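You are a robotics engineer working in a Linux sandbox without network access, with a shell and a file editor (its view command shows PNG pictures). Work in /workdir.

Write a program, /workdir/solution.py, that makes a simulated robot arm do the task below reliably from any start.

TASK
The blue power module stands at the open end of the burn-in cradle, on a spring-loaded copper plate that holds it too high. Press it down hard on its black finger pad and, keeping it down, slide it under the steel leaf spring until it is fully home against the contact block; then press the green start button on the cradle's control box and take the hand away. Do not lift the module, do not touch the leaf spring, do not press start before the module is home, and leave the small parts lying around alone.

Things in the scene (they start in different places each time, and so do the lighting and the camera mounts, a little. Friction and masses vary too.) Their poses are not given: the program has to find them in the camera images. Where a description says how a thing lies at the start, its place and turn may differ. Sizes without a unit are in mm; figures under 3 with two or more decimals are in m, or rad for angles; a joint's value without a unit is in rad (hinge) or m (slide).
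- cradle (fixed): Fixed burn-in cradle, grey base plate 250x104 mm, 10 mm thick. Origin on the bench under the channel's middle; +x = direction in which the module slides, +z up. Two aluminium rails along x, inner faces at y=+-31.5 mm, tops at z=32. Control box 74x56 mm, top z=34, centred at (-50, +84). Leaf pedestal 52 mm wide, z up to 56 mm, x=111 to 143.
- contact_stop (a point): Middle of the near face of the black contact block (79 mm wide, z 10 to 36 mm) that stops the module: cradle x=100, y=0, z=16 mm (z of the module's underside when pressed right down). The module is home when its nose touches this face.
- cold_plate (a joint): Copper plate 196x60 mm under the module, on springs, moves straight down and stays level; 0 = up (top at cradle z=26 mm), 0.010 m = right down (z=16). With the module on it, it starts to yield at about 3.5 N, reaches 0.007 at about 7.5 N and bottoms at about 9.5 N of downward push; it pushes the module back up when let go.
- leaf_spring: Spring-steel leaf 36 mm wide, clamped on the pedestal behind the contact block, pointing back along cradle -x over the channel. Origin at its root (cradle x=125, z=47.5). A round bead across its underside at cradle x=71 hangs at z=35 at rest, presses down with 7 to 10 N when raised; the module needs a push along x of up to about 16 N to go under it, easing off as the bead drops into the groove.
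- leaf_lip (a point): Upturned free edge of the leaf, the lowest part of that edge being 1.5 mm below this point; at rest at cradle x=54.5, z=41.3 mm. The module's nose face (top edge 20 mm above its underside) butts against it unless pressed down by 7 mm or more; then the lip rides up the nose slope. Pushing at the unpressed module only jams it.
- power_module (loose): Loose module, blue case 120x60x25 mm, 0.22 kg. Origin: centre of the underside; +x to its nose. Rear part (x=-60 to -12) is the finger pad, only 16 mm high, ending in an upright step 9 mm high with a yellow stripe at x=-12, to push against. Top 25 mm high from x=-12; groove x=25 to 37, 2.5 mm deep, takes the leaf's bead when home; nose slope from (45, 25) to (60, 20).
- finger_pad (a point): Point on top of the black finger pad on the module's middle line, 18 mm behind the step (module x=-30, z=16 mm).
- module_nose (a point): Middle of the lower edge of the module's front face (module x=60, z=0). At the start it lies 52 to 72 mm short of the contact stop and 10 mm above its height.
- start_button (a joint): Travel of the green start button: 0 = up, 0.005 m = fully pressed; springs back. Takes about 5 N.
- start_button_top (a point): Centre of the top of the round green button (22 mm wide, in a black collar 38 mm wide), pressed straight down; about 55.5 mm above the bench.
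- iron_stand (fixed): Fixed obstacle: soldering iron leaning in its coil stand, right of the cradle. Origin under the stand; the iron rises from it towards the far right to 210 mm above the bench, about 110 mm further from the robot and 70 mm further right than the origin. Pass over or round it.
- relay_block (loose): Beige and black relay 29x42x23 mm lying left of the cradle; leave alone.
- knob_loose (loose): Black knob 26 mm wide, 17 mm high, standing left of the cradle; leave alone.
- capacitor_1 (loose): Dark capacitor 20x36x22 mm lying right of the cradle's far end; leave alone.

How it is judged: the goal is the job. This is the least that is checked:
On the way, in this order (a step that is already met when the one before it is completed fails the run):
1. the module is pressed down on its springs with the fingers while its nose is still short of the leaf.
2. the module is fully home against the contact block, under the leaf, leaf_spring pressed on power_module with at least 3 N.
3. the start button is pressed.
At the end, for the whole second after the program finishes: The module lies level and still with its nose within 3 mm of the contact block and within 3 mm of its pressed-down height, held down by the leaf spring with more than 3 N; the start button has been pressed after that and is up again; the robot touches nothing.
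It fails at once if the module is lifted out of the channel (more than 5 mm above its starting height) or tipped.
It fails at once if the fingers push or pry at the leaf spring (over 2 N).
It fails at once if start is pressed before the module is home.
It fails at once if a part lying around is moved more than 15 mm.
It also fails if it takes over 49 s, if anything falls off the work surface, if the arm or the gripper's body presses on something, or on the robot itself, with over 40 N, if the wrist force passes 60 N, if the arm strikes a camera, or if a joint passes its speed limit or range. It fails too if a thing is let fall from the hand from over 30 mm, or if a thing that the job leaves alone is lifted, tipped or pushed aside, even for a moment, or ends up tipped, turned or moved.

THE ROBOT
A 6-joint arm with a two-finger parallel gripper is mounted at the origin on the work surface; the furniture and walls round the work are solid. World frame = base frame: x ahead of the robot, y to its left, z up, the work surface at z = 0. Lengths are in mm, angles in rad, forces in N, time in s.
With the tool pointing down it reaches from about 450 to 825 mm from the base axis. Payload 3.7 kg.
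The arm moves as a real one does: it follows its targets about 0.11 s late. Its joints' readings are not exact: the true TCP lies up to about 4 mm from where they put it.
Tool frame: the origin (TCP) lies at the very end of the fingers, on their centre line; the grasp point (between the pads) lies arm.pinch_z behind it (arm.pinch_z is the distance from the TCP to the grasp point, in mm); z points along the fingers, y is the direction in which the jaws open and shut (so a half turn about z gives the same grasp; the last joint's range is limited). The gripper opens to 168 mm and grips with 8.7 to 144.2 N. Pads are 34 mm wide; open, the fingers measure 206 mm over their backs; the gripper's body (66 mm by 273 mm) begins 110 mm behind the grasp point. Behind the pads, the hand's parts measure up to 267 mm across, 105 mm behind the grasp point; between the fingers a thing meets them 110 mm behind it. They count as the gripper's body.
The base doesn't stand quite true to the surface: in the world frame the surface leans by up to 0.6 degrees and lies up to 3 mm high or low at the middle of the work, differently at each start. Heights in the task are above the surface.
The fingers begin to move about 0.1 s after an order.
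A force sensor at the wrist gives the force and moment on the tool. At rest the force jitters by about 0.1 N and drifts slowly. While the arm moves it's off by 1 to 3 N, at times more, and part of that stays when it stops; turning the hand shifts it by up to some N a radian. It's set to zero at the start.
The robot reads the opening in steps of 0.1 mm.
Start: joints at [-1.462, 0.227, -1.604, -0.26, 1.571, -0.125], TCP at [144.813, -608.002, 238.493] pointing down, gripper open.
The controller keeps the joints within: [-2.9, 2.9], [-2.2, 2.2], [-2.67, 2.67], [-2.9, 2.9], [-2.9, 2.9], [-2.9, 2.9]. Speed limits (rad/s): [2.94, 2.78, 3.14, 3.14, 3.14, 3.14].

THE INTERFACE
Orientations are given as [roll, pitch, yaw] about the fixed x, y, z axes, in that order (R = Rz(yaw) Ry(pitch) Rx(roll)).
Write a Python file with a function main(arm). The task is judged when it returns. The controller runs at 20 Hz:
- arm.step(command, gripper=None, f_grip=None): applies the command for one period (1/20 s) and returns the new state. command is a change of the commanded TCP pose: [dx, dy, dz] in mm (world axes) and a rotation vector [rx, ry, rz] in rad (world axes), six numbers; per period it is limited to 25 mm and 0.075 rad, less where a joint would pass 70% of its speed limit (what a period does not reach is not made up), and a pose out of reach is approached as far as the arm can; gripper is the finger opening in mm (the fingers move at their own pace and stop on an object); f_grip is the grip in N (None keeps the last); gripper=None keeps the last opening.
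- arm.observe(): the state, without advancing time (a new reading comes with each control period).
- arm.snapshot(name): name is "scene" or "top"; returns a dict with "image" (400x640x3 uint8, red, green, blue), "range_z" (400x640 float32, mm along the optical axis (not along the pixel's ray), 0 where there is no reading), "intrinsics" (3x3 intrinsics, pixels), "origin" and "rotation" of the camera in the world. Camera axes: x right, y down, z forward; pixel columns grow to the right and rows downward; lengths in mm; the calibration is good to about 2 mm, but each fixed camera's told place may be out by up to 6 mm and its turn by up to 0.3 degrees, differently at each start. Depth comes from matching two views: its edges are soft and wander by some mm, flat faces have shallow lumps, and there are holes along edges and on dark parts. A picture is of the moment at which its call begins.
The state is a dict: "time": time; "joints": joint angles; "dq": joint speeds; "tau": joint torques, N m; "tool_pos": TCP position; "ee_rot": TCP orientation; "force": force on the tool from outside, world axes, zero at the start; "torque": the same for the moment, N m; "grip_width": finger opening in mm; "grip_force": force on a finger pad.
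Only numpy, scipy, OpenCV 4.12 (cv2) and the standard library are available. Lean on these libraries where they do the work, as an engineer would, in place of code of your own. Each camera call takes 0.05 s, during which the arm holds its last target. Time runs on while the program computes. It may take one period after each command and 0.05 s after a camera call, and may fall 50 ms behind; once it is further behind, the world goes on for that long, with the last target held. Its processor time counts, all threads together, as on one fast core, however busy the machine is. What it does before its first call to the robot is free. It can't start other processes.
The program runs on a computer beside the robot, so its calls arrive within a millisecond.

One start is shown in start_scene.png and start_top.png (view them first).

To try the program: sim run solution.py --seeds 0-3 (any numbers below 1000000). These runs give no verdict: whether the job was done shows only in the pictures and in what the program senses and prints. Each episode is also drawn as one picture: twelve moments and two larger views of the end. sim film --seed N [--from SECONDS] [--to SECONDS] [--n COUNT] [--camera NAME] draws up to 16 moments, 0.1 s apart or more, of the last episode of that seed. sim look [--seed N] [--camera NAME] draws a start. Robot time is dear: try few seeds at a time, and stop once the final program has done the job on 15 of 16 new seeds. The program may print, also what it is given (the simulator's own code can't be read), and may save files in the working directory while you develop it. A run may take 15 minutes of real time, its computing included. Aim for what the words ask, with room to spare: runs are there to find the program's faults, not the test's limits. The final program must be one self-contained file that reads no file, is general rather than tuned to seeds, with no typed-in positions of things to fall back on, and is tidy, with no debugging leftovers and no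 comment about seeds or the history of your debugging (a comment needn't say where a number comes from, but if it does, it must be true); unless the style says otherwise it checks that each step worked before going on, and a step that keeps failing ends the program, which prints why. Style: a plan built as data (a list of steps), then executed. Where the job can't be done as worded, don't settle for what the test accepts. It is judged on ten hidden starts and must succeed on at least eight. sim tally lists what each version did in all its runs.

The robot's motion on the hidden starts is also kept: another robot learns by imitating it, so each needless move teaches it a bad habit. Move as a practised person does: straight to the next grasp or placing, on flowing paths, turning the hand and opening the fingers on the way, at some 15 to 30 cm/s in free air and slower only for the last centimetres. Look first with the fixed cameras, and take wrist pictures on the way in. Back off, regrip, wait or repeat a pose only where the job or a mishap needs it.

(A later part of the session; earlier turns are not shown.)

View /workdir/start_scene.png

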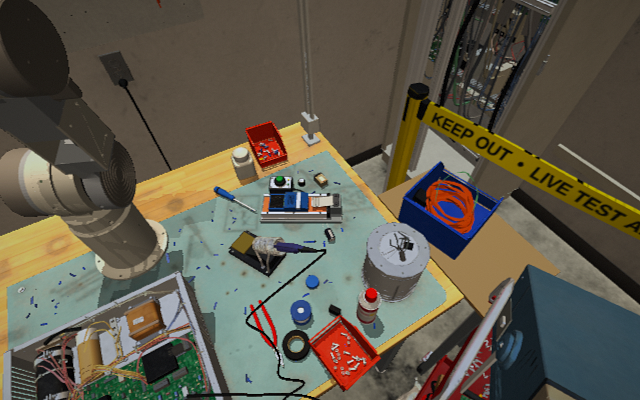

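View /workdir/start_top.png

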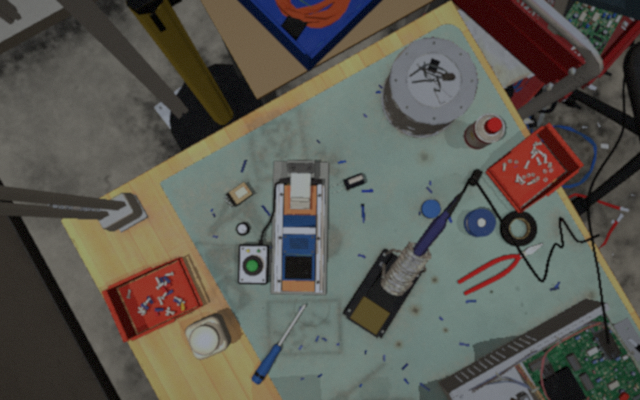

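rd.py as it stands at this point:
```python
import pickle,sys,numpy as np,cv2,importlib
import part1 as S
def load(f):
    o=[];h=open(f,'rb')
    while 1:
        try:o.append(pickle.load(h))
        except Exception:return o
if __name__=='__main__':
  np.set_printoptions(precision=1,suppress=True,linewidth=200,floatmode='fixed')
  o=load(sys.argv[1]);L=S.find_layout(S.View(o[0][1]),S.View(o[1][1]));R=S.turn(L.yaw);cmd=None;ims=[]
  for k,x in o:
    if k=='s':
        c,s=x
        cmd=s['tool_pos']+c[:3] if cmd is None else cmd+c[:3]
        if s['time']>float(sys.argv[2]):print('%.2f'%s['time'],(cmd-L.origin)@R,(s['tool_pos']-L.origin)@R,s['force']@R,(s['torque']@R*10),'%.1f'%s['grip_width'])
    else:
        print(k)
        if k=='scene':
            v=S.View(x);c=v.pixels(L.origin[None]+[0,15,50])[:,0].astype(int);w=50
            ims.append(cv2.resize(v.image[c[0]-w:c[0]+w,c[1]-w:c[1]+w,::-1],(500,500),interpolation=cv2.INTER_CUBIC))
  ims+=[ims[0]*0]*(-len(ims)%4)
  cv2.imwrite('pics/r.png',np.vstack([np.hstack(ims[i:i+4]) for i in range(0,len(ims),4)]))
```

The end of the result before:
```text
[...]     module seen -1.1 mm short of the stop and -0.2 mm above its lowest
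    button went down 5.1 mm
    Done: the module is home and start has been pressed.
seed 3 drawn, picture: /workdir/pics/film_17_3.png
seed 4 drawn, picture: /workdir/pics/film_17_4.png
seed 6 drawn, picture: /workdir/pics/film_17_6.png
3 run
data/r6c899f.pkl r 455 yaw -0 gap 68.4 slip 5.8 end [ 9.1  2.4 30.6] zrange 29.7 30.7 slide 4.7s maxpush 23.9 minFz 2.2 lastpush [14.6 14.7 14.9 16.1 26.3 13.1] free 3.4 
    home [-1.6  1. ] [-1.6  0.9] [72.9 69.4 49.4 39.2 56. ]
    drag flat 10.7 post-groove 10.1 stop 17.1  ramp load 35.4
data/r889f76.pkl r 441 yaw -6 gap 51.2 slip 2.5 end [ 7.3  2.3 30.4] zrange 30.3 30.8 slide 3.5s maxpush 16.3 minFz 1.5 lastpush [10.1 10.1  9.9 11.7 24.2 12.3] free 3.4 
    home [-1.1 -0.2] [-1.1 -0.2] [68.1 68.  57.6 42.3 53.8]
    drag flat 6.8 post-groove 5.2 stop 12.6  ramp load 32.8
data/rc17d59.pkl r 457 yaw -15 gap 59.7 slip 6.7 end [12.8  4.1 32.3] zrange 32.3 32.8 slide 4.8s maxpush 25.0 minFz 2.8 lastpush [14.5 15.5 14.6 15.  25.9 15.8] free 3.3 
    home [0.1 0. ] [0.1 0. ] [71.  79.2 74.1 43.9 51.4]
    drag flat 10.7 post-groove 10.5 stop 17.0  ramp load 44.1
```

```bash
cd /workdir; cat solution.py; python3 -m pyflakes solution.py 2>/dev/null; awk 'length>110' solution.py; python3 rd.py data/rc17d59.pkl 7.0 | sed -n 3,30p | cut -c1-64
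```

```text
"""Seat the power module in the burn-in cradle and press start.

Both fixed cameras locate the cradle, and the scene camera lines the fingers up on the way in.
The shut fingers then press the module down, slide it home and press the button, each by feel.
Lengths are in mm, forces in N, angles in rad.
"""
from collections import Counter, deque
from dataclasses import dataclass
from typing import Callable, Optional

import cv2
import numpy as np
from scipy import interpolate, ndimage, optimize
from scipy.spatial.transform import Rotation

DT = 0.05
UP = np.array([0.0, 0.0, 1.0])

# Cradle frame: x along the channel, heights above the bench.
STOP_X = 100.0
LIP_X = 54.5
PLATE_Z = 26.0
PLATE_TRAVEL = 10.0
BOX_CENTRE = np.array([-50.0, 84.0, 0.0])
BUTTON_Z = 55.5
BUTTON_TRAVEL = 5.0
IRON_Z = 210.0
# Module frame: origin in the middle of the underside.
NOSE_X = 60.0
STEP_X = -12.0
PAD_Z = 16.0
HOME_X = STOP_X - NOSE_X
# Half the footprint of the shut fingers, with the jaws' direction along the channel.
FINGERS_ALONG = 19.0
FINGERS_ACROSS = 17.0


class StepFailed(Exception):
    """A step did not have its intended result."""


# ---------------------------------------------------------------- vision

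# HSV ranges.
GREEN = ((50, 110, 45), (85, 255, 255))
BLUE = ((98, 110, 35), (122, 255, 255))
COPPER = ((3, 105, 60), (16, 255, 255))
MIN_CONTRAST = 8.0


def edge(channel, start, end, z, brighter):
    """Point pairs across a level edge; `channel` is brighter on the side `brighter` points to."""
    line = np.linspace((*start, z), (*end, z), 12)
    across = 2.0 * np.array([*brighter, 0.0])
    return channel, line + across, line - across


PAD_EDGES = [
    edge("blue", (-54, 24.5), (-18, 24.5), PAD_Z, (0, 1)),
    edge("blue", (-54, -24.5), (-18, -24.5), PAD_Z, (0, -1)),
    edge("blue", (-14, -20), (-14, 20), PAD_Z + 4, (1, 0)),
]
GROOVE_EDGES = [
    edge("light", (25, -25), (25, 25), 25, (1, 0)),
    edge("light", (37, -25), (37, 25), 25, (-1, 0)),
]
GROOVE_END_EDGES = [  # the end that stays in the scene camera's sight beside the leaf
    edge("light", (25, -28), (25, -20), 25, (1, 0)),
    edge("light", (37, -28), (37, -20), 25, (-1, 0)),
]
SIDE_EDGES = [
    edge("blue", (-55, 30), (-15, 30), PAD_Z, (0, -1)),
    edge("blue", (-55, -30), (-15, -30), PAD_Z, (0, 1)),
    edge("blue", (-8, 30), (20, 30), 25, (0, -1)),
    edge("blue", (-8, -30), (20, -30), 25, (0, 1)),
]
PLATE_EDGES = [
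    edge("copper", (52, 30), (94, 30), PLATE_Z, (0, -1)),
    edge("copper", (52, -30), (94, -30), PLATE_Z, (0, 1)),
    edge("copper", (-98, -25), (-98, 25), PLATE_Z, (1, 0)),
    edge("copper", (LIP_X, -15), (LIP_X, 15), 41.3, (-1, 0)),
]


def turn(yaw):
    c, s = np.cos(yaw), np.sin(yaw)
    return np.array([[c, -s, 0.0], [s, c, 0.0], [0.0, 0.0, 1.0]])


def best_fit(score, first_steps):
    """The small correction that maximises `score`, searched from zero."""
    simplex = np.vstack([np.zeros(len(first_steps)), np.diag(first_steps)])
    result = optimize.minimize(lambda p: -score(p), simplex[0], method="Nelder-Mead",
                               options=dict(initial_simplex=simplex, xatol=0.1, fatol=0.1))
    return result.x


class View:
    """One picture, with the colour channels that the edge models use."""

    def __init__(self, shot):
        self.image, self.depth = shot["image"], shot["range_z"]
        self.lens, self.origin = shot["intrinsics"], shot["origin"]
        self.axes = Rotation.from_euler("xyz", shot["rotation"]).as_matrix()
        red, green, blue = cv2.split(self.image.astype(np.float32))
        self.channels = {"blue": blue - red, "copper": red - green, "light": 0.4 * red}

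    def rays(self, mask):
        """World directions of the masked pixels, scaled to unit depth."""
        rows, cols = np.nonzero(mask)
        pixels = np.column_stack([cols, rows, np.ones(len(rows))])
        return pixels @ (self.axes @ np.linalg.inv(self.lens)).T

    def points(self, mask):
        mask = mask & (self.depth > 0)
        return self.origin + self.rays(mask) * self.depth[mask][:, None]

    def coloured(self, low, high):
        return cv2.inRange(cv2.cvtColor(self.image, cv2.COLOR_RGB2HSV), low, high) > 0

    def pixels(self, points):
        p = (points - self.origin) @ self.axes @ self.lens.T
        return np.array([p[:, 1], p[:, 0]]) / p[:, 2]

    def contrast(self, edges, origin, yaw):
        """Contrast across each model edge, with the model put at this pose."""
        axes = turn(yaw).T
        result = []
        for channel, bright, dark in edges:
            at = self.pixels(origin + np.vstack([bright, dark]) @ axes)
            values = ndimage.map_coordinates(self.channels[channel], at, order=1)
            result.append(values[:len(bright)].mean() - values[len(bright):].mean())
        return np.array(result)

    def bench_height(self, centre):
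        """Height of the bench under `centre`, as this camera measures it."""
        mask = np.zeros(self.depth.shape, bool)
        mask[::2, ::2] = True
        p = self.points(mask) - [centre[0], centre[1], 0.0]
        p = p[(np.hypot(p[:, 0], p[:, 1]) < 190) & (np.abs(p[:, 2]) < 25)]
        basis = np.column_stack([np.ones(len(p)), p[:, :2]])
        plane = np.array([np.median(p[:, 2]), 0.0, 0.0])
        for band in (6.0, 4.0, 4.0):
            flat = np.abs(basis @ plane - p[:, 2]) < band
            plane = np.linalg.lstsq(basis[flat], p[flat, 2], rcond=None)[0]
        return plane[0]

    def blobs(self, mask, lowest, highest, min_area):
        """Centres of the mask's patches of at least `min_area` mm2 that lie between two heights."""
        count, labels, stats, _ = cv2.connectedComponentsWithStats((mask & (self.depth > 0)).view(np.uint8))
        found = []
        for label in np.nonzero(stats[1:count, cv2.CC_STAT_AREA] >= 12)[0] + 1:
            patch = labels == label
            centre = np.median(self.points(patch), axis=0)
            area = patch.sum() * (np.median(self.depth[patch]) / self.lens[0, 0]) ** 2
            if lowest < centre[2] < highest and area >= min_area:
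                found.append(centre)
        return found


@dataclass
class Layout:
    origin: np.ndarray    # of the cradle, in the world
    yaw: float
    module_x: float       # of the module's origin as last known, in the cradle frame
    button: Optional[np.ndarray] = None        # top of the button, in the cradle frame
    scene_origin: Optional[np.ndarray] = None  # the cradle's origin as the scene camera sees it

    def world(self, point):
        return self.origin + turn(self.yaw) @ point

    @property
    def along(self):
        return turn(self.yaw)[:, 0]

    @property
    def across(self):
        return turn(self.yaw)[:, 1]


def rough_poses(top):
    """Rough cradle poses: one for each green button with a blue and copper channel beside it."""
    channel = np.vstack([top.points(top.coloured(*colour)) for colour in (BLUE, COPPER)])
    channel = channel[(channel[:, 2] > 12) & (channel[:, 2] < 68)]
    for button in top.blobs(top.coloured(*GREEN), 35, 75, 150):
        near = channel[np.linalg.norm(channel - button, axis=1) < 200] - button

        def inside(yaw):
            p = near @ turn(yaw) + BOX_CENTRE
            return np.count_nonzero((np.abs(p[:, 0]) < STOP_X) & (np.abs(p[:, 1]) < 30))

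        yaw = max(np.radians(np.arange(-180, 180, 2)), key=inside)
        yield inside(yaw), button, yaw


def fit_top(top):
    """The layout as the top camera sees it."""
    count, button, yaw = max(rough_poses(top), key=lambda pose: pose[0], default=(0, None, 0.0))
    if count < 500:
        raise StepFailed("no cradle in the top picture")
    origin = button - turn(yaw) @ BOX_CENTRE
    origin[2] = top.bench_height(origin)
    module = PAD_EDGES + GROOVE_EDGES + SIDE_EDGES
    module_x = max(np.arange(-42.0, 0.0), key=lambda x: top.contrast(
        PAD_EDGES + GROOVE_EDGES, origin + turn(yaw) @ [x, 0, PLATE_Z], yaw).sum())

    def corrected(p):
        return Layout(origin + turn(yaw) @ [p[0], p[1], 0], yaw + p[2] / 100, module_x + p[3] - p[0])

    def contrasts(p):
        at = corrected(p)
        return np.concatenate([top.contrast(PLATE_EDGES, at.origin, at.yaw),
                               top.contrast(module, at.world([at.module_x, 0, PLATE_Z]), at.yaw)])

    fit = best_fit(lambda p: contrasts(p).sum(), [2.0, 2.0, 2.0, 2.0])
    layout = corrected(fit)
    if np.median(contrasts(fit)) < MIN_CONTRAST or not 46 < HOME_X - layout.module_x < 78:
        raise StepFailed("the top picture does not show the module at the cradle's open end")
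    ray = button - top.origin
    button = top.origin + ray * (origin[2] + BUTTON_Z - top.origin[2]) / ray[2]
    layout.button = (button - layout.origin) @ turn(layout.yaw)
    return layout


def match_module(view, edges, guess, yaw, directions, reach):
    """Shift of the module from `guess` along two directions, and the contrast it matches with."""
    def score(shift):
        return view.contrast(edges, guess + shift @ directions, yaw).sum()

    grid = np.stack(np.meshgrid(*[np.arange(-r, r + 1, 3.0) for r in reach]), -1).reshape(-1, 2)
    rough = max(grid, key=score)
    shift = rough + best_fit(lambda p: score(rough + p), [1.5, 1.5])
    return shift, score(shift) / len(edges)


def find_layout(top, scene):
    """Shape and turn from the top camera; the place is the mean of both cameras' opinions."""
    layout = fit_top(top)
    origin = np.array([*layout.origin[:2], scene.bench_height(layout.origin)])
    level = np.array([layout.along, layout.across])
    guess = origin + turn(layout.yaw) @ [layout.module_x, 0, PLATE_Z]
    shift, contrast = match_module(scene, PAD_EDGES + GROOVE_EDGES, guess, layout.yaw, level, (21, 21))
    if contrast < MIN_CONTRAST:
        raise StepFailed("the scene camera does not see the module where the top camera does")
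    layout.scene_origin = origin + shift @ level
    layout.origin = (layout.origin + layout.scene_origin) / 2
    layout.origin[2] /= 2  # the bench is known to lie near z = 0
    return layout


def module_from_home(scene, layout):
    """How far the module lies short of the stop and above its pressed-down height."""
    home = layout.scene_origin + turn(layout.yaw) @ [HOME_X, 0, PLATE_Z - PLATE_TRAVEL]
    directions = np.array([-layout.along, UP])
    expected = np.array([HOME_X - layout.module_x, PLATE_TRAVEL / 2])
    shift, contrast = match_module(scene, PAD_EDGES + GROOVE_END_EDGES, home + expected @ directions,
                                   layout.yaw, directions, (12, 9))
    if contrast < MIN_CONTRAST:
        raise StepFailed("the scene camera does not see the module")
    return expected + shift


def finger_offset(scene, layout, tcp):
    """Level offset of the shut fingers, as the scene camera sees them, from the reported TCP."""
    axes = turn(layout.yaw)
    row, col = scene.pixels(tcp[None] + 30 * UP)[:, 0].astype(int)
    window = np.zeros(scene.depth.shape, bool)
    window[max(row - 30, 0):row + 30, max(col - 30, 0):col + 30] = True
    p = (scene.points(window) - tcp) @ axes
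    p = p[(np.abs(p[:, :2]).max(axis=1) < 42) & (p[:, 2] > 10) & (p[:, 2] < 50)]
    if len(p) < 40:
        raise StepFailed("the scene camera does not see the fingers")
    away = np.sign((tcp - scene.origin) @ layout.across)
    depth = away * p[:, 1]
    face = np.abs(depth - np.percentile(depth, 30)) < 4
    along = np.percentile(p[face, 0], [3, 97]).mean()
    return axes @ [along, away * (np.median(depth[face]) + FINGERS_ACROSS), 0.0]


# ---------------------------------------------------------------- motion

CRUISE_SPEED = 280.0
ACCELERATION = 500.0
FEEL_SPEED = 28.0
TAPER = 4.0             # speed shed per mm on the last stretch of a move, 1/s
CREEP_SPEED = 4.0       # the arm is stiff: hard stops are met at this speed
TOUCH_FORCE = 1.3
BUMP_FORCE = 15.0


def smooth_path(corners, start_speed, top_speed, end_speed):
    """One point per period along a B-spline, within the speed and acceleration limits."""
    degree = min(3, len(corners) - 1)
    knots = np.pad(np.linspace(0, 1, len(corners) - degree + 1), degree, mode="edge")
    curve = interpolate.BSpline(knots, corners, degree)(np.linspace(0, 1, 300))
    chords = np.diff(curve, axis=0)
    lengths = np.maximum(np.linalg.norm(chords, axis=1), 1e-9)
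    bend = np.linalg.norm(np.diff(chords / lengths[:, None], axis=0), axis=1) / lengths[1:]
    to_go = lengths.sum() - np.cumsum(lengths)[:-1]
    speed = np.minimum(top_speed, np.sqrt(2 * ACCELERATION / np.maximum(bend, 1e-9)))
    speed = np.minimum(speed, max(end_speed, FEEL_SPEED) + TAPER * to_go)
    speed = np.concatenate([[start_speed], speed, [end_speed]])
    for i, length in enumerate(lengths):
        speed[i + 1] = min(speed[i + 1], np.sqrt(speed[i] ** 2 + 2 * ACCELERATION * length))
    for i, length in reversed(list(enumerate(lengths))):
        speed[i] = min(speed[i], np.sqrt(speed[i + 1] ** 2 + 2 * ACCELERATION * length))
    times = np.concatenate([[0.0], np.cumsum(2 * lengths / (speed[1:] + speed[:-1]))])
    ticks = np.linspace(0, times[-1], max(1, round(times[-1] / DT)) + 1)[1:]
    return interpolate.interp1d(times, curve, axis=0)(ticks)


class Hand:
    """The arm, driven by absolute targets, with a force reading that can be zeroed."""

    def __init__(self, arm):
        self.arm = arm
        self.state = arm.observe()
        self.target = self.position.copy()
        self.attitude = Rotation.from_euler("xyz", self.state["ee_rot"])
        self.speed = 0.0
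        self.bias = np.zeros(3)
        self.readings = deque([self.state["force"]], maxlen=8)

    @property
    def position(self):
        return np.asarray(self.state["tool_pos"])

    @property
    def force(self):
        return np.asarray(self.state["force"]) - self.bias

    def look(self, camera):
        self.state = self.arm.observe()
        return View(self.arm.snapshot(camera))

    def go(self, target, attitude=None):
        """One control period towards a pose, with the fingers shut."""
        attitude = self.attitude if attitude is None else attitude
        change = np.concatenate([target - self.target, (attitude * self.attitude.inv()).as_rotvec()])
        self.state = self.arm.step(change, gripper=0.0, f_grip=100.0)
        self.readings.append(self.state["force"])
        self.speed = np.linalg.norm(change[:3]) / DT
        self.target, self.attitude = np.array(target), attitude

    def drift(self, velocity):
        self.go(self.target + velocity * DT)

    def follow(self, corners, end_speed=0.0, attitude=None, top_speed=CRUISE_SPEED, leaving=False):
        """Run along the smooth curve that these control points span, turning on the way.

        A force ends the move, except in the first moments of one that is `leaving` a contact.
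        """
        path = smooth_path(np.vstack([self.target, corners]), self.speed, top_speed, end_speed)
        start = self.attitude
        swing = np.zeros(3) if attitude is None else (attitude * start.inv()).as_rotvec()
        for tick, point in enumerate(path, 1):
            share = min(1.0, tick / (0.8 * len(path)))
            self.go(point, Rotation.from_rotvec(swing * share ** 2 * (3 - 2 * share)) * start)
            if np.linalg.norm(self.force) > BUMP_FORCE and not (leaving and tick <= 5):
                raise StepFailed("the hand met something on its way")

    def press(self, force, top, doubt, travel):
        """Feel down onto a sprung part and push it to its stop; returns how far it sank.

        Its top is expected within `doubt` of the height `top`. The stop lies `travel` below
        the last height without contact, and the hand slows to a creep just before it.
        """
        self.bias = np.median(self.readings, axis=0)
        free = self.position[2]
        while self.force[2] < force:
            if self.target[2] < top - travel - doubt - 6:
                raise StepFailed("nothing firm under the fingers")
            if self.position[2] > top + doubt + 2.5:
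                self.bias = np.median(self.readings, axis=0)
            if self.force[2] < TOUCH_FORCE:
                free = self.position[2]
            to_go = self.target[2] - (max(free, top - doubt) - travel)
            self.drift(-np.clip(6.0 * to_go, CREEP_SPEED, FEEL_SPEED) * UP)
        return free - self.position[2]

    def unload(self, back):
        """Drop the push at once, moving off the contact upwards and in the direction `back`."""
        self.go(self.position + 0.6 * (UP + back))
        self.speed = 20.0


# ---------------------------------------------------------------- steps

STEP_CLEARANCE = 5.0    # between the landing fingers and the module's step
HOLD_FORCE = 13.0
SLIDE_SPEED = 40.0
LEAF_SPEED = 20.0
PLATE_FRICTION = 0.4
SEATING_PUSH = 18.0
JAM_FORCE = 48.0
BUTTON_FORCE = 9.0
LOOK_SPEED = 70.0
HOME_TOLERANCE = 2.5


@dataclass
class Job:
    hand: Hand
    layout: Optional[Layout] = None
    height_doubt: float = 5.0  # until the cradle has been touched

    def over_pad(self, height):
        x = self.layout.module_x + STEP_X - STEP_CLEARANCE - FINGERS_ALONG
        return self.layout.world([x, 0.0, PLATE_Z + PAD_Z + height])

    def over_button(self, height):
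        return self.layout.world(self.layout.button + height * UP)


def locate(job):
    job.layout = find_layout(job.hand.look("top"), job.hand.look("scene"))


def reach_pad(job):
    """Swing round the base above the soldering iron and curve down towards the pad."""
    hand, goal = job.hand, job.over_pad(42)
    if np.linalg.norm(goal - hand.target) > 250:
        ends = np.array([hand.target, goal])
        bearing = np.linspace(*np.arctan2(ends[:, 1], ends[:, 0]), 7)
        radius = np.linspace(*np.hypot(ends[:, 0], ends[:, 1]), 7)
        corners = np.column_stack([radius * np.cos(bearing), radius * np.sin(bearing),
                                   np.full(7, IRON_Z + 45)])[1:]
    else:
        corners = [hand.target + 15 * UP]
    jaws_along_channel = Rotation.from_euler("xyz", [np.pi, 0.0, job.layout.yaw - np.pi / 2])
    hand.follow(np.vstack([corners, goal + 30 * UP, goal]), LOOK_SPEED, jaws_along_channel)


def line_up(job):
    """Fingers and module in the same camera: its mounting error and the arm's own drop out."""
    hand, layout = job.hand, job.layout
    scene = hand.look("scene")
    origin = layout.scene_origin - finger_offset(scene, layout, hand.position)
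    if np.linalg.norm((origin - layout.origin)[:2]) > 18:
        raise StepFailed("the fingers are not where the cameras put them")
    layout.origin[:2] = origin[:2]
    hand.follow([hand.target - 6 * UP, job.over_pad(26), job.over_pad(13)], FEEL_SPEED,
                top_speed=LOOK_SPEED)


def press_module(job):
    hand, layout = job.hand, job.layout
    sank = hand.press(HOLD_FORCE, job.over_pad(0)[2], job.height_doubt, PLATE_TRAVEL)
    short_of_leaf = layout.module_x + NOSE_X < LIP_X
    if short_of_leaf and sank < 0.75 * PLATE_TRAVEL:
        raise StepFailed(f"the module went down only {sank:.1f} mm")
    layout.origin[2] = hand.position[2] - (PLATE_Z - PLATE_TRAVEL + PAD_Z)
    job.height_doubt = 0.0


def slide_home(job):
    """Push along the channel, holding the module down, until the push rises at the stop.

    The fingers may slip on the pad as far as the step, so the stop can come that much later
    than the measured gap says; all of that stretch is taken at a creep.
    """
    hand, layout = job.hand, job.layout
    earliest = hand.position @ layout.along + HOME_X - layout.module_x
    running_drags = []
    while True:
        force = hand.force
        push, load = -force @ layout.along, np.linalg.norm(force)
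        drag = push - PLATE_FRICTION * force[2]  # the part of the push that pressing does not cause
        left = earliest - hand.position @ layout.along
        layout.module_x = HOME_X - max(left, 0.0)
        if 2 < left < 8:
            running_drags.append(drag)
        if left < 2 and push > SEATING_PUSH and drag > max(running_drags, default=10.0) + 3:
            hand.unload(-layout.along)
            return
        if load > JAM_FORCE:
            raise StepFailed(f"the module jammed {left:.0f} mm short of the stop")
        if left < -STEP_CLEARANCE - 10:
            raise StepFailed("the module never met the stop")
        speed = min(np.interp(left, [1, 7, 36, 44], [0, LEAF_SPEED, LEAF_SPEED, SLIDE_SPEED]),
                    hand.speed + 8, 2.0 * (JAM_FORCE - 4 - load))
        hand.drift(max(speed, CREEP_SPEED) * layout.along
                   + np.clip(0.4 * (force[2] - HOLD_FORCE), -2, 4) * UP
                   + np.clip(0.3 * force @ layout.across, -2, 2) * layout.across)


def reach_button(job):
    """Off the pad, up and away from the step, then over in one arc."""
    hand, back = job.hand, -job.layout.along
    hand.follow([hand.target + 3 * back + 7 * UP, hand.target + 5 * back + 58 * UP,
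                 job.over_button(38), job.over_button(10)], FEEL_SPEED, leaving=True)


def confirm_home(job):
    short, high = module_from_home(job.hand.look("scene"), job.layout)
    print(f"module seen {short:.1f} mm short of the stop and {high:.1f} mm above its lowest")
    if short > HOME_TOLERANCE or high > PLATE_TRAVEL / 2:
        raise StepFailed("the module is not home")


def press_button(job):
    sank = job.hand.press(BUTTON_FORCE, job.over_button(0)[2], job.height_doubt, BUTTON_TRAVEL)
    job.hand.unload(np.zeros(3))
    print(f"button went down {sank:.1f} mm")
    if sank < 0.75 * BUTTON_TRAVEL:
        raise StepFailed("the button did not go right down")


def withdraw(job):
    hand = job.hand
    hand.follow([hand.target + 90 * UP], leaving=True)
    for _ in range(3):
        hand.go(hand.target)
    if np.linalg.norm(hand.force) > BUMP_FORCE / 2:
        raise StepFailed("the hand still touches something")


def back_off(job):
    """Let go and rise straight up until the fingers are clear of the cradle."""
    hand = job.hand
    hand.unload(-0.5 * job.layout.along)
    rise = max(job.over_button(55)[2] - hand.target[2], 15.0)
    hand.follow([hand.target + rise * UP], leaving=True)


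def find_module_again(job):
    short, _ = module_from_home(job.hand.look("scene"), job.layout)
    job.layout.module_x = HOME_X - short


def return_to_button(job):
    job.hand.follow([job.over_button(10)], FEEL_SPEED)


# ---------------------------------------------------------------- plan

MAX_ATTEMPTS = 3


@dataclass(frozen=True)
class Step:
    name: str
    action: Callable                 # raises StepFailed unless it sees that it worked
    recovery: tuple = ()             # actions that prepare another attempt
    resume_at: Optional[str] = None  # step that the next attempt starts from; by default this one


SEAT_AGAIN = dict(recovery=(find_module_again,), resume_at="reach the pad")

PLAN = [
    Step("locate the cradle", locate),
    Step("reach the pad", reach_pad),
    Step("line up with the pad", line_up, resume_at="reach the pad"),
    Step("press the module down", press_module, **SEAT_AGAIN),
    Step("slide the module home", slide_home, **SEAT_AGAIN),
    Step("reach the button", reach_button, **SEAT_AGAIN),
    Step("confirm that the module is home", confirm_home, **SEAT_AGAIN),
    Step("press start", press_button, recovery=(return_to_button,)),
    Step("take the hand away", withdraw),
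]


def execute(plan, job):
    """Run the steps in order; after a failure, back off and try again a limited number of times."""
    names = [step.name for step in plan]
    failures = Counter()
    index = 0
    while index < len(plan):
        step = plan[index]
        try:
            step.action(job)
            index += 1
        except StepFailed as failure:
            print(f"'{step.name}' failed: {failure}")
            failures[step.name] += 1
            if job.layout is not None:
                back_off(job)
            if failures[step.name] == MAX_ATTEMPTS:
                raise StepFailed(f"'{step.name}' failed {MAX_ATTEMPTS} times") from failure
            for action in step.recovery:
                action(job)
            index = names.index(step.resume_at or step.name)


def main(arm):
    try:
        execute(PLAN, Job(Hand(arm)))
        print("Done: the module is home and start has been pressed.")
    except StepFailed as failure:
        print(f"Stopped: {failure}")
scene
7.05 [-27.2   4.1  32.4] [-30.3   4.3  32.6] [-6.2  0.5 13.2] [-
7.10 [-26.2   4.1  32.4] [-28.7   4.3  32.6] [-6.5  0.1 13.5] [-
7.15 [-25.2   4.1  32.4] [-27.7   4.4  32.5] [-17.6  -2.0  27.5]
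7.20 [-24.2   4.1  32.6] [-26.9   4.7  32.4] [-24.7  -3.0  36.4]
7.25 [-24.0   4.0  32.8] [-26.0   4.8  32.5] [-14.9  -0.2  22.7]
7.30 [-23.3   4.0  33.0] [-25.1   4.7  32.7] [-2.6  1.3  6.1] [ 
7.35 [-22.3   4.0  32.9] [-24.5   4.5  32.7] [-2.0  1.2  3.6] [ 
7.40 [-21.3   4.0  32.8] [-23.8   4.3  32.7] [-2.0  0.7  3.1] [ 
7.45 [-20.3   4.0  32.7] [-22.9   4.1  32.8] [-2.2  0.4  2.9] [ 
7.50 [-19.3   4.0  32.6] [-21.7   4.0  32.8] [-2.2  0.3  3.1] [ 
7.55 [-18.3   4.0  32.5] [-20.6   4.0  32.7] [-2.1  0.4  3.6] [-
7.60 [-17.3   4.0  32.4] [-19.6   4.0  32.5] [-21.7  -1.9  25.6]
7.65 [-16.3   4.0  32.6] [-18.7   4.2  32.5] [-21.7  -2.0  29.9]
7.70 [-15.6   3.9  32.8] [-17.8   4.3  32.5] [-16.9  -0.6  21.2]
7.75 [-14.6   3.9  33.0] [-17.0   4.3  32.5] [-15.3   0.0  18.6]
7.80 [-13.6   3.9  33.1] [-16.5   4.4  32.5] [-25.0  -1.8  29.0]
7.85 [-13.0   3.9  33.3] [-15.9   4.5  32.5] [-23.2  -1.0  24.6]
7.90 [-12.0   3.9  33.5] [-15.3   4.5  32.5] [-22.3  -0.1  22.3]
7.95 [-11.0   3.9  33.6] [-14.7   4.5  32.5] [-22.0   0.6  19.4]
8.00 [-10.0   3.9  33.8] [-14.0   4.5  32.5] [-20.8   1.0  15.9]
8.05 [-9.0  3.9 33.8] [-13.2   4.5  32.5] [-19.7   1.0  13.6] [ 
8.10 [-8.0  3.9 33.8] [-12.3   4.4  32.5] [-19.8   0.6  12.6] [ 
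8.15 [-7.0  3.9 33.8] [-11.4   4.4  32.5] [-20.1   0.3  13.4] [ 
8.20 [-6.0  3.9 33.8] [-10.4   4.4  32.5] [-20.4   0.4  13.9] [-
8.25 [-5.0  3.9 33.9] [-9.4  4.4 32.5] [-20.9   0.6  15.0] [-0.7
8.30 [-4.0  3.9 33.9] [-8.4  4.4 32.5] [-21.3   0.8  15.2] [-0.7
8.35 [-3.0  3.9 33.9] [-7.4  4.4 32.5] [-21.5   0.6  14.8] [-0.5
```

```bash
cd /workdir; sed -i 's/^LEAF_SPEED = 20.0/LEAF_SPEED = 16.0/; s/\[1, 7, 36, 44\]/[1, 6, 37, 44]/; s/Fingers and module in the same camera: its mounting error and the arm.s own drop out\./See the fingers in the camera that saw the module, so that camera and arm errors cancel./' solution.py; sim run solution.py --seeds 100-107 | grep -v drawn
```

```text
seed 100: ran (15.75 s)
  peaks (forces smoothed over 0.04 s; joint_speed as a share of its limit): {'wrist_N': 36.41, 'joint_speed': 0.33}
  printed:
    module seen -0.7 mm short of the stop and -0.6 mm above its lowest
    button went down 5.3 mm
    Done: the module is home and start has been pressed.
seed 101: ran (16.15 s)
  peaks (forces smoothed over 0.04 s; joint_speed as a share of its limit): {'wrist_N': 36.26, 'joint_speed': 0.34}
  printed:
    module seen 0.4 mm short of the stop and 0.4 mm above its lowest
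    button went down 5.0 mm
    Done: the module is home and start has been pressed.
seed 102: ran (16.3 s)
  peaks (forces smoothed over 0.04 s; joint_speed as a share of its limit): {'wrist_N': 34.03, 'joint_speed': 0.33}
  printed:
    module seen -1.5 mm short of the stop and -0.6 mm above its lowest
    button went down 5.8 mm
    Done: the module is home and start has been pressed.
seed 103: ran (15.37 s, 0.07 s of it while the program computed)
  peaks (forces smoothed over 0.04 s; joint_speed as a share of its limit): {'wrist_N': 33.44, 'joint_speed': 0.32}
  printed:
    module seen -1.1 mm short of the stop and -0.8 mm above its lowest
    button went down 5.3 mm
    Done: the module is home and start has been pressed.
seed 104: ran (16.8 s, 0.05 s of it while the program computed)
  peaks (forces smoothed over 0.04 s; joint_speed as a share of its limit): {'wrist_N': 35.73, 'joint_speed': 0.32}
  printed:
    module seen -0.2 mm short of the stop and -1.3 mm above its lowest
    button went down 5.6 mm
    Done: the module is home and start has been pressed.
seed 105: ran (16.25 s, 0.05 s of it while the program computed)
  peaks (forces smoothed over 0.04 s; joint_speed as a share of its limit): {'wrist_N': 36.44, 'joint_speed': 0.32}
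  printed:
    module seen 1.3 mm short of the stop and -0.6 mm above its lowest
    button went down 5.3 mm
    Done: the module is home and start has been pressed.
seed 106: ran (16.0 s, 0.05 s of it while the program computed)
  peaks (forces smoothed over 0.04 s; joint_speed as a share of its limit): {'wrist_N': 36.77, 'joint_speed': 0.33}
  printed:
    module seen 0.4 mm short of the stop and 0.9 mm above its lowest
    button went down 5.9 mm
    Done: the module is home and start has been pressed.
seed 107: ran (16.8 s)
  peaks (forces smoothed over 0.04 s; joint_speed as a share of its limit): {'wrist_N': 39.75, 'joint_speed': 0.34}
  printed:
    module seen -0.8 mm short of the stop and -0.0 mm above its lowest
    button went down 5.8 mm
    Done: the module is home and start has been pressed.
8 run
```

```bash
cd /workdir; sim run solution.py --seeds 108-115 | grep -v drawn; sim tally; python3 - <<'E'
import cv2,glob,numpy as np
ims=[]
for s in range(100,116):
    im=cv2.imread(glob.glob(f'pics/film_*_{s}.png')[0])[675:]
    t=cv2.resize(im[170:310,820+20:1000+20],None,fx=2.6,fy=2.6,interpolation=cv2.INTER_CUBIC);cv2.putText(t,str(s),(5,25),0,.8,(0,255,255),2);ims.append(t)
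cv2.imwrite('pics/all.png',np.vstack([np.hstack(ims[i:i+4]) for i in range(0,16,4)]))
E
cp pics/film_*_111.png pics/one.png
```

View /workdir/pics/all.png

View /workdir/pics/one.png

```text
seed 108: ran (15.95 s)
  peaks (forces smoothed over 0.04 s; joint_speed as a share of its limit): {'wrist_N': 35.01, 'joint_speed': 0.32}
  printed:
    module seen 0.1 mm short of the stop and 0.4 mm above its lowest
    button went down 4.8 mm
    Done: the module is home and start has been pressed.
seed 109: ran (16.1 s)
  peaks (forces smoothed over 0.04 s; joint_speed as a share of its limit): {'wrist_N': 30.71, 'joint_speed': 0.31}
  printed:
    module seen -0.5 mm short of the stop and 0.5 mm above its lowest
    button went down 5.5 mm
    Done: the module is home and start has been pressed.
seed 110: ran (16.5 s, 0.05 s of it while the program computed)
  peaks (forces smoothed over 0.04 s; joint_speed as a share of its limit): {'wrist_N': 34.92, 'joint_speed': 0.34}
  printed:
    module seen -0.2 mm short of the stop and 0.4 mm above its lowest
    button went down 5.9 mm
    Done: the module is home and start has been pressed.
seed 111: ran (16.92 s, 0.07 s of it while the program computed)
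  peaks (forces smoothed over 0.04 s; joint_speed as a share of its limit): {'wrist_N': 37.25, 'joint_speed': 0.33}
  printed:
    module seen 0.2 mm short of the stop and -0.4 mm above its lowest
    button went down 5.7 mm
    Done: the module is home and start has been pressed.
seed 112: ran (17.26 s, 0.06 s of it while the program computed)
  peaks (forces smoothed over 0.04 s; joint_speed as a share of its limit): {'wrist_N': 33.64, 'joint_speed': 0.33}
  printed:
    module seen 0.1 mm short of the stop and 1.8 mm above its lowest
    button went down 5.2 mm
    Done: the module is home and start has been pressed.
seed 113: ran (15.8 s)
  peaks (forces smoothed over 0.04 s; joint_speed as a share of its limit): {'wrist_N': 34.56, 'joint_speed': 0.34}
  printed:
    module seen -0.5 mm short of the stop and 1.2 mm above its lowest
    button went down 5.8 mm
    Done: the module is home and start has been pressed.
seed 114: ran (16.1 s)
  peaks (forces smoothed over 0.04 s; joint_speed as a share of its limit): {'wrist_N': 38.27, 'joint_speed': 0.33}
  printed:
    module seen 1.1 mm short of the stop and -0.7 mm above its lowest
    button went down 5.9 mm
    Done: the module is home and start has been pressed.
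seed 115: ran (16.05 s)
  peaks (forces smoothed over 0.04 s; joint_speed as a share of its limit): {'wrist_N': 37.23, 'joint_speed': 0.34}
  printed:
    module seen 0.7 mm short of the stop and -0.4 mm above its lowest
    button went down 4.6 mm
    Done: the module is home and start has been pressed.
8 run
version 1, cap.py: 4 runs, on seeds 0-3; peak wrist force 0 N, highest fall 0 mm, largest shift of a thing to be left alone 0 mm
version 2, dev.py: 1 runs, on seeds 2; peak wrist force 60 N, highest fall 0 mm, largest shift of a thing to be left alone 0 mm
version 3, dev.py: 1 runs, on seeds 2; peak wrist force 59 N, highest fall 0 mm, largest shift of a thing to be left alone 0 mm
version 4, dev.py: 1 runs, on seeds 1; peak wrist force 62 N, highest fall 0 mm, largest shift of a thing to be left alone 0 mm
version 5, dev.py: 1 runs, on seeds 0; peak wrist force 35 N, highest fall 0 mm, largest shift of a thing to be left alone 0 mm
version 6, dev.py: 5 runs, on seeds 3-7; peak wrist force 42 N, highest fall 0 mm, largest shift of a thing to be left alone 0 mm
version 7, fault.py: 1 runs, on seeds 5; peak wrist force 32 N, highest fall 0 mm, largest shift of a thing to be left alone 0 mm
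version 8, dev.py: 3 runs, on seeds 3-4,6; peak wrist force 39 N, highest fall 0 mm, largest shift of a thing to be left alone 0 mm
version 9, solution.py as it stands: 16 runs, on seeds 100-115; peak wrist force 40 N, highest fall 0 mm, largest shift of a thing to be left alone 0 mm
```

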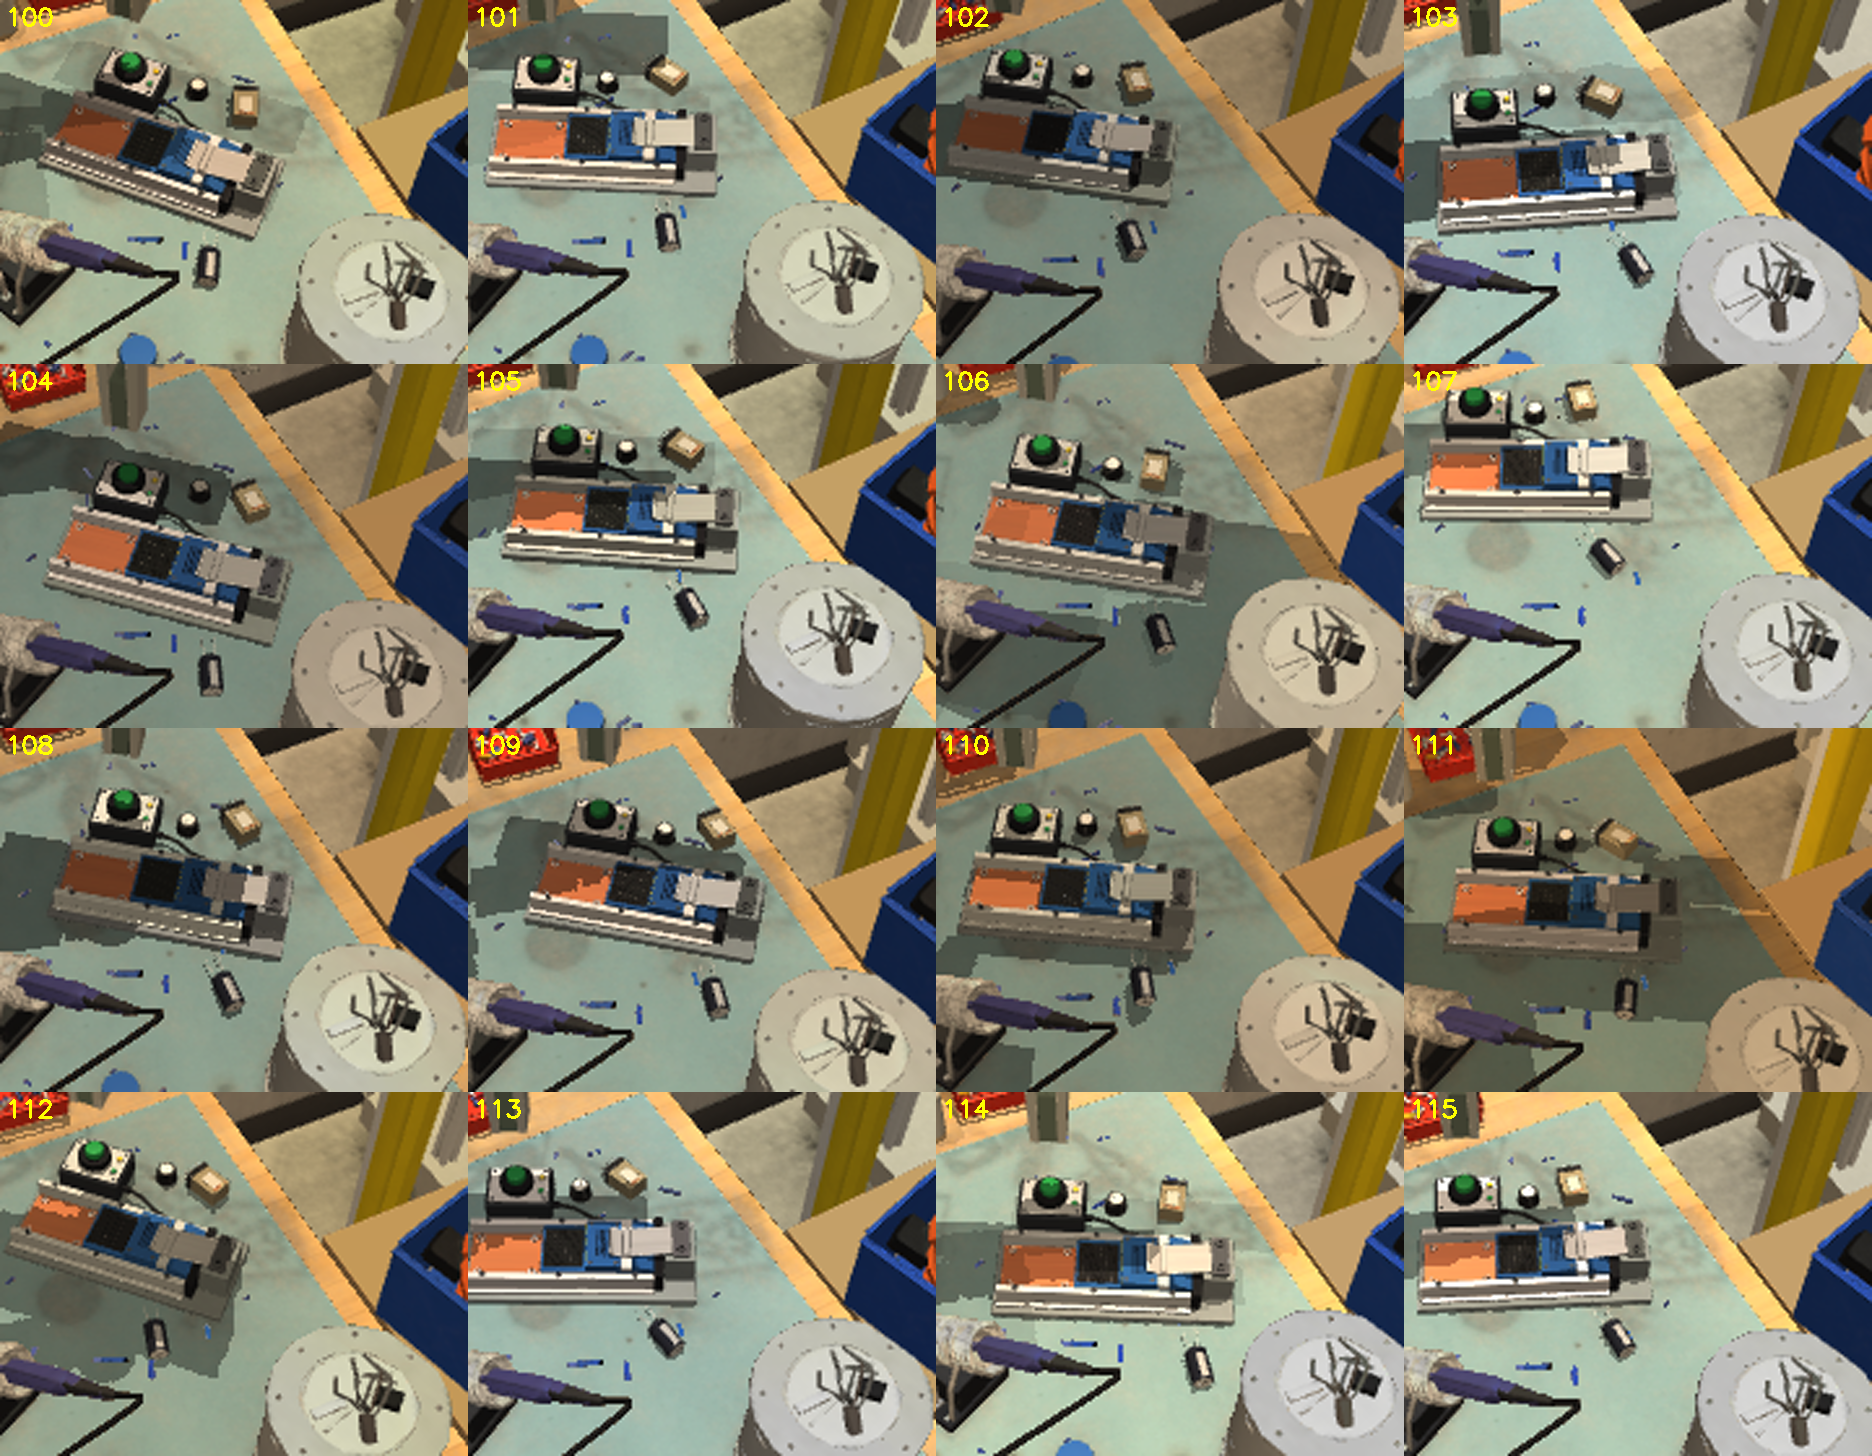

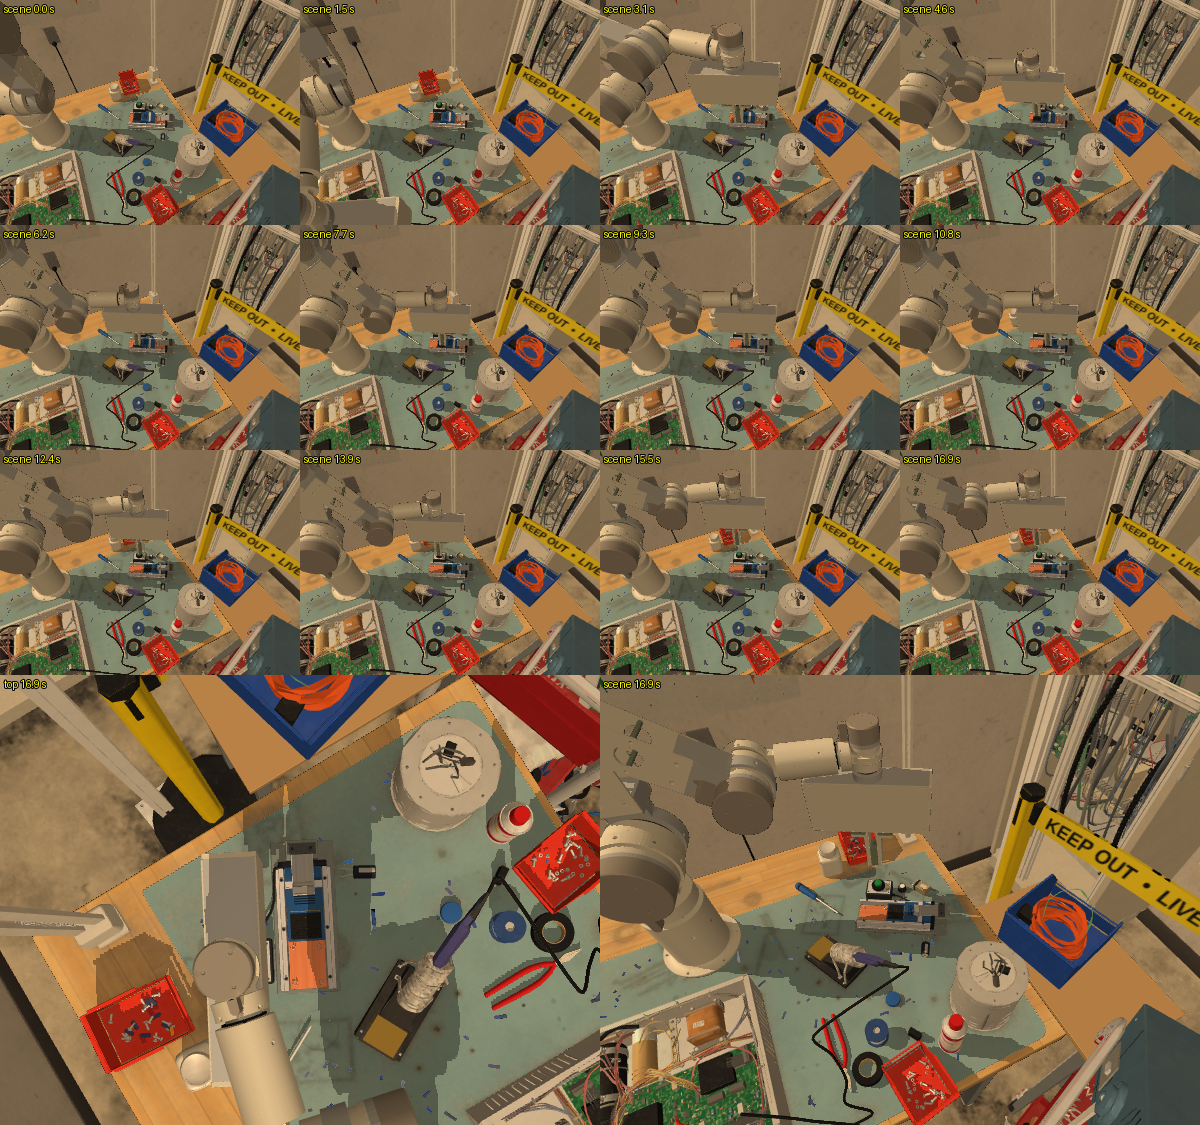

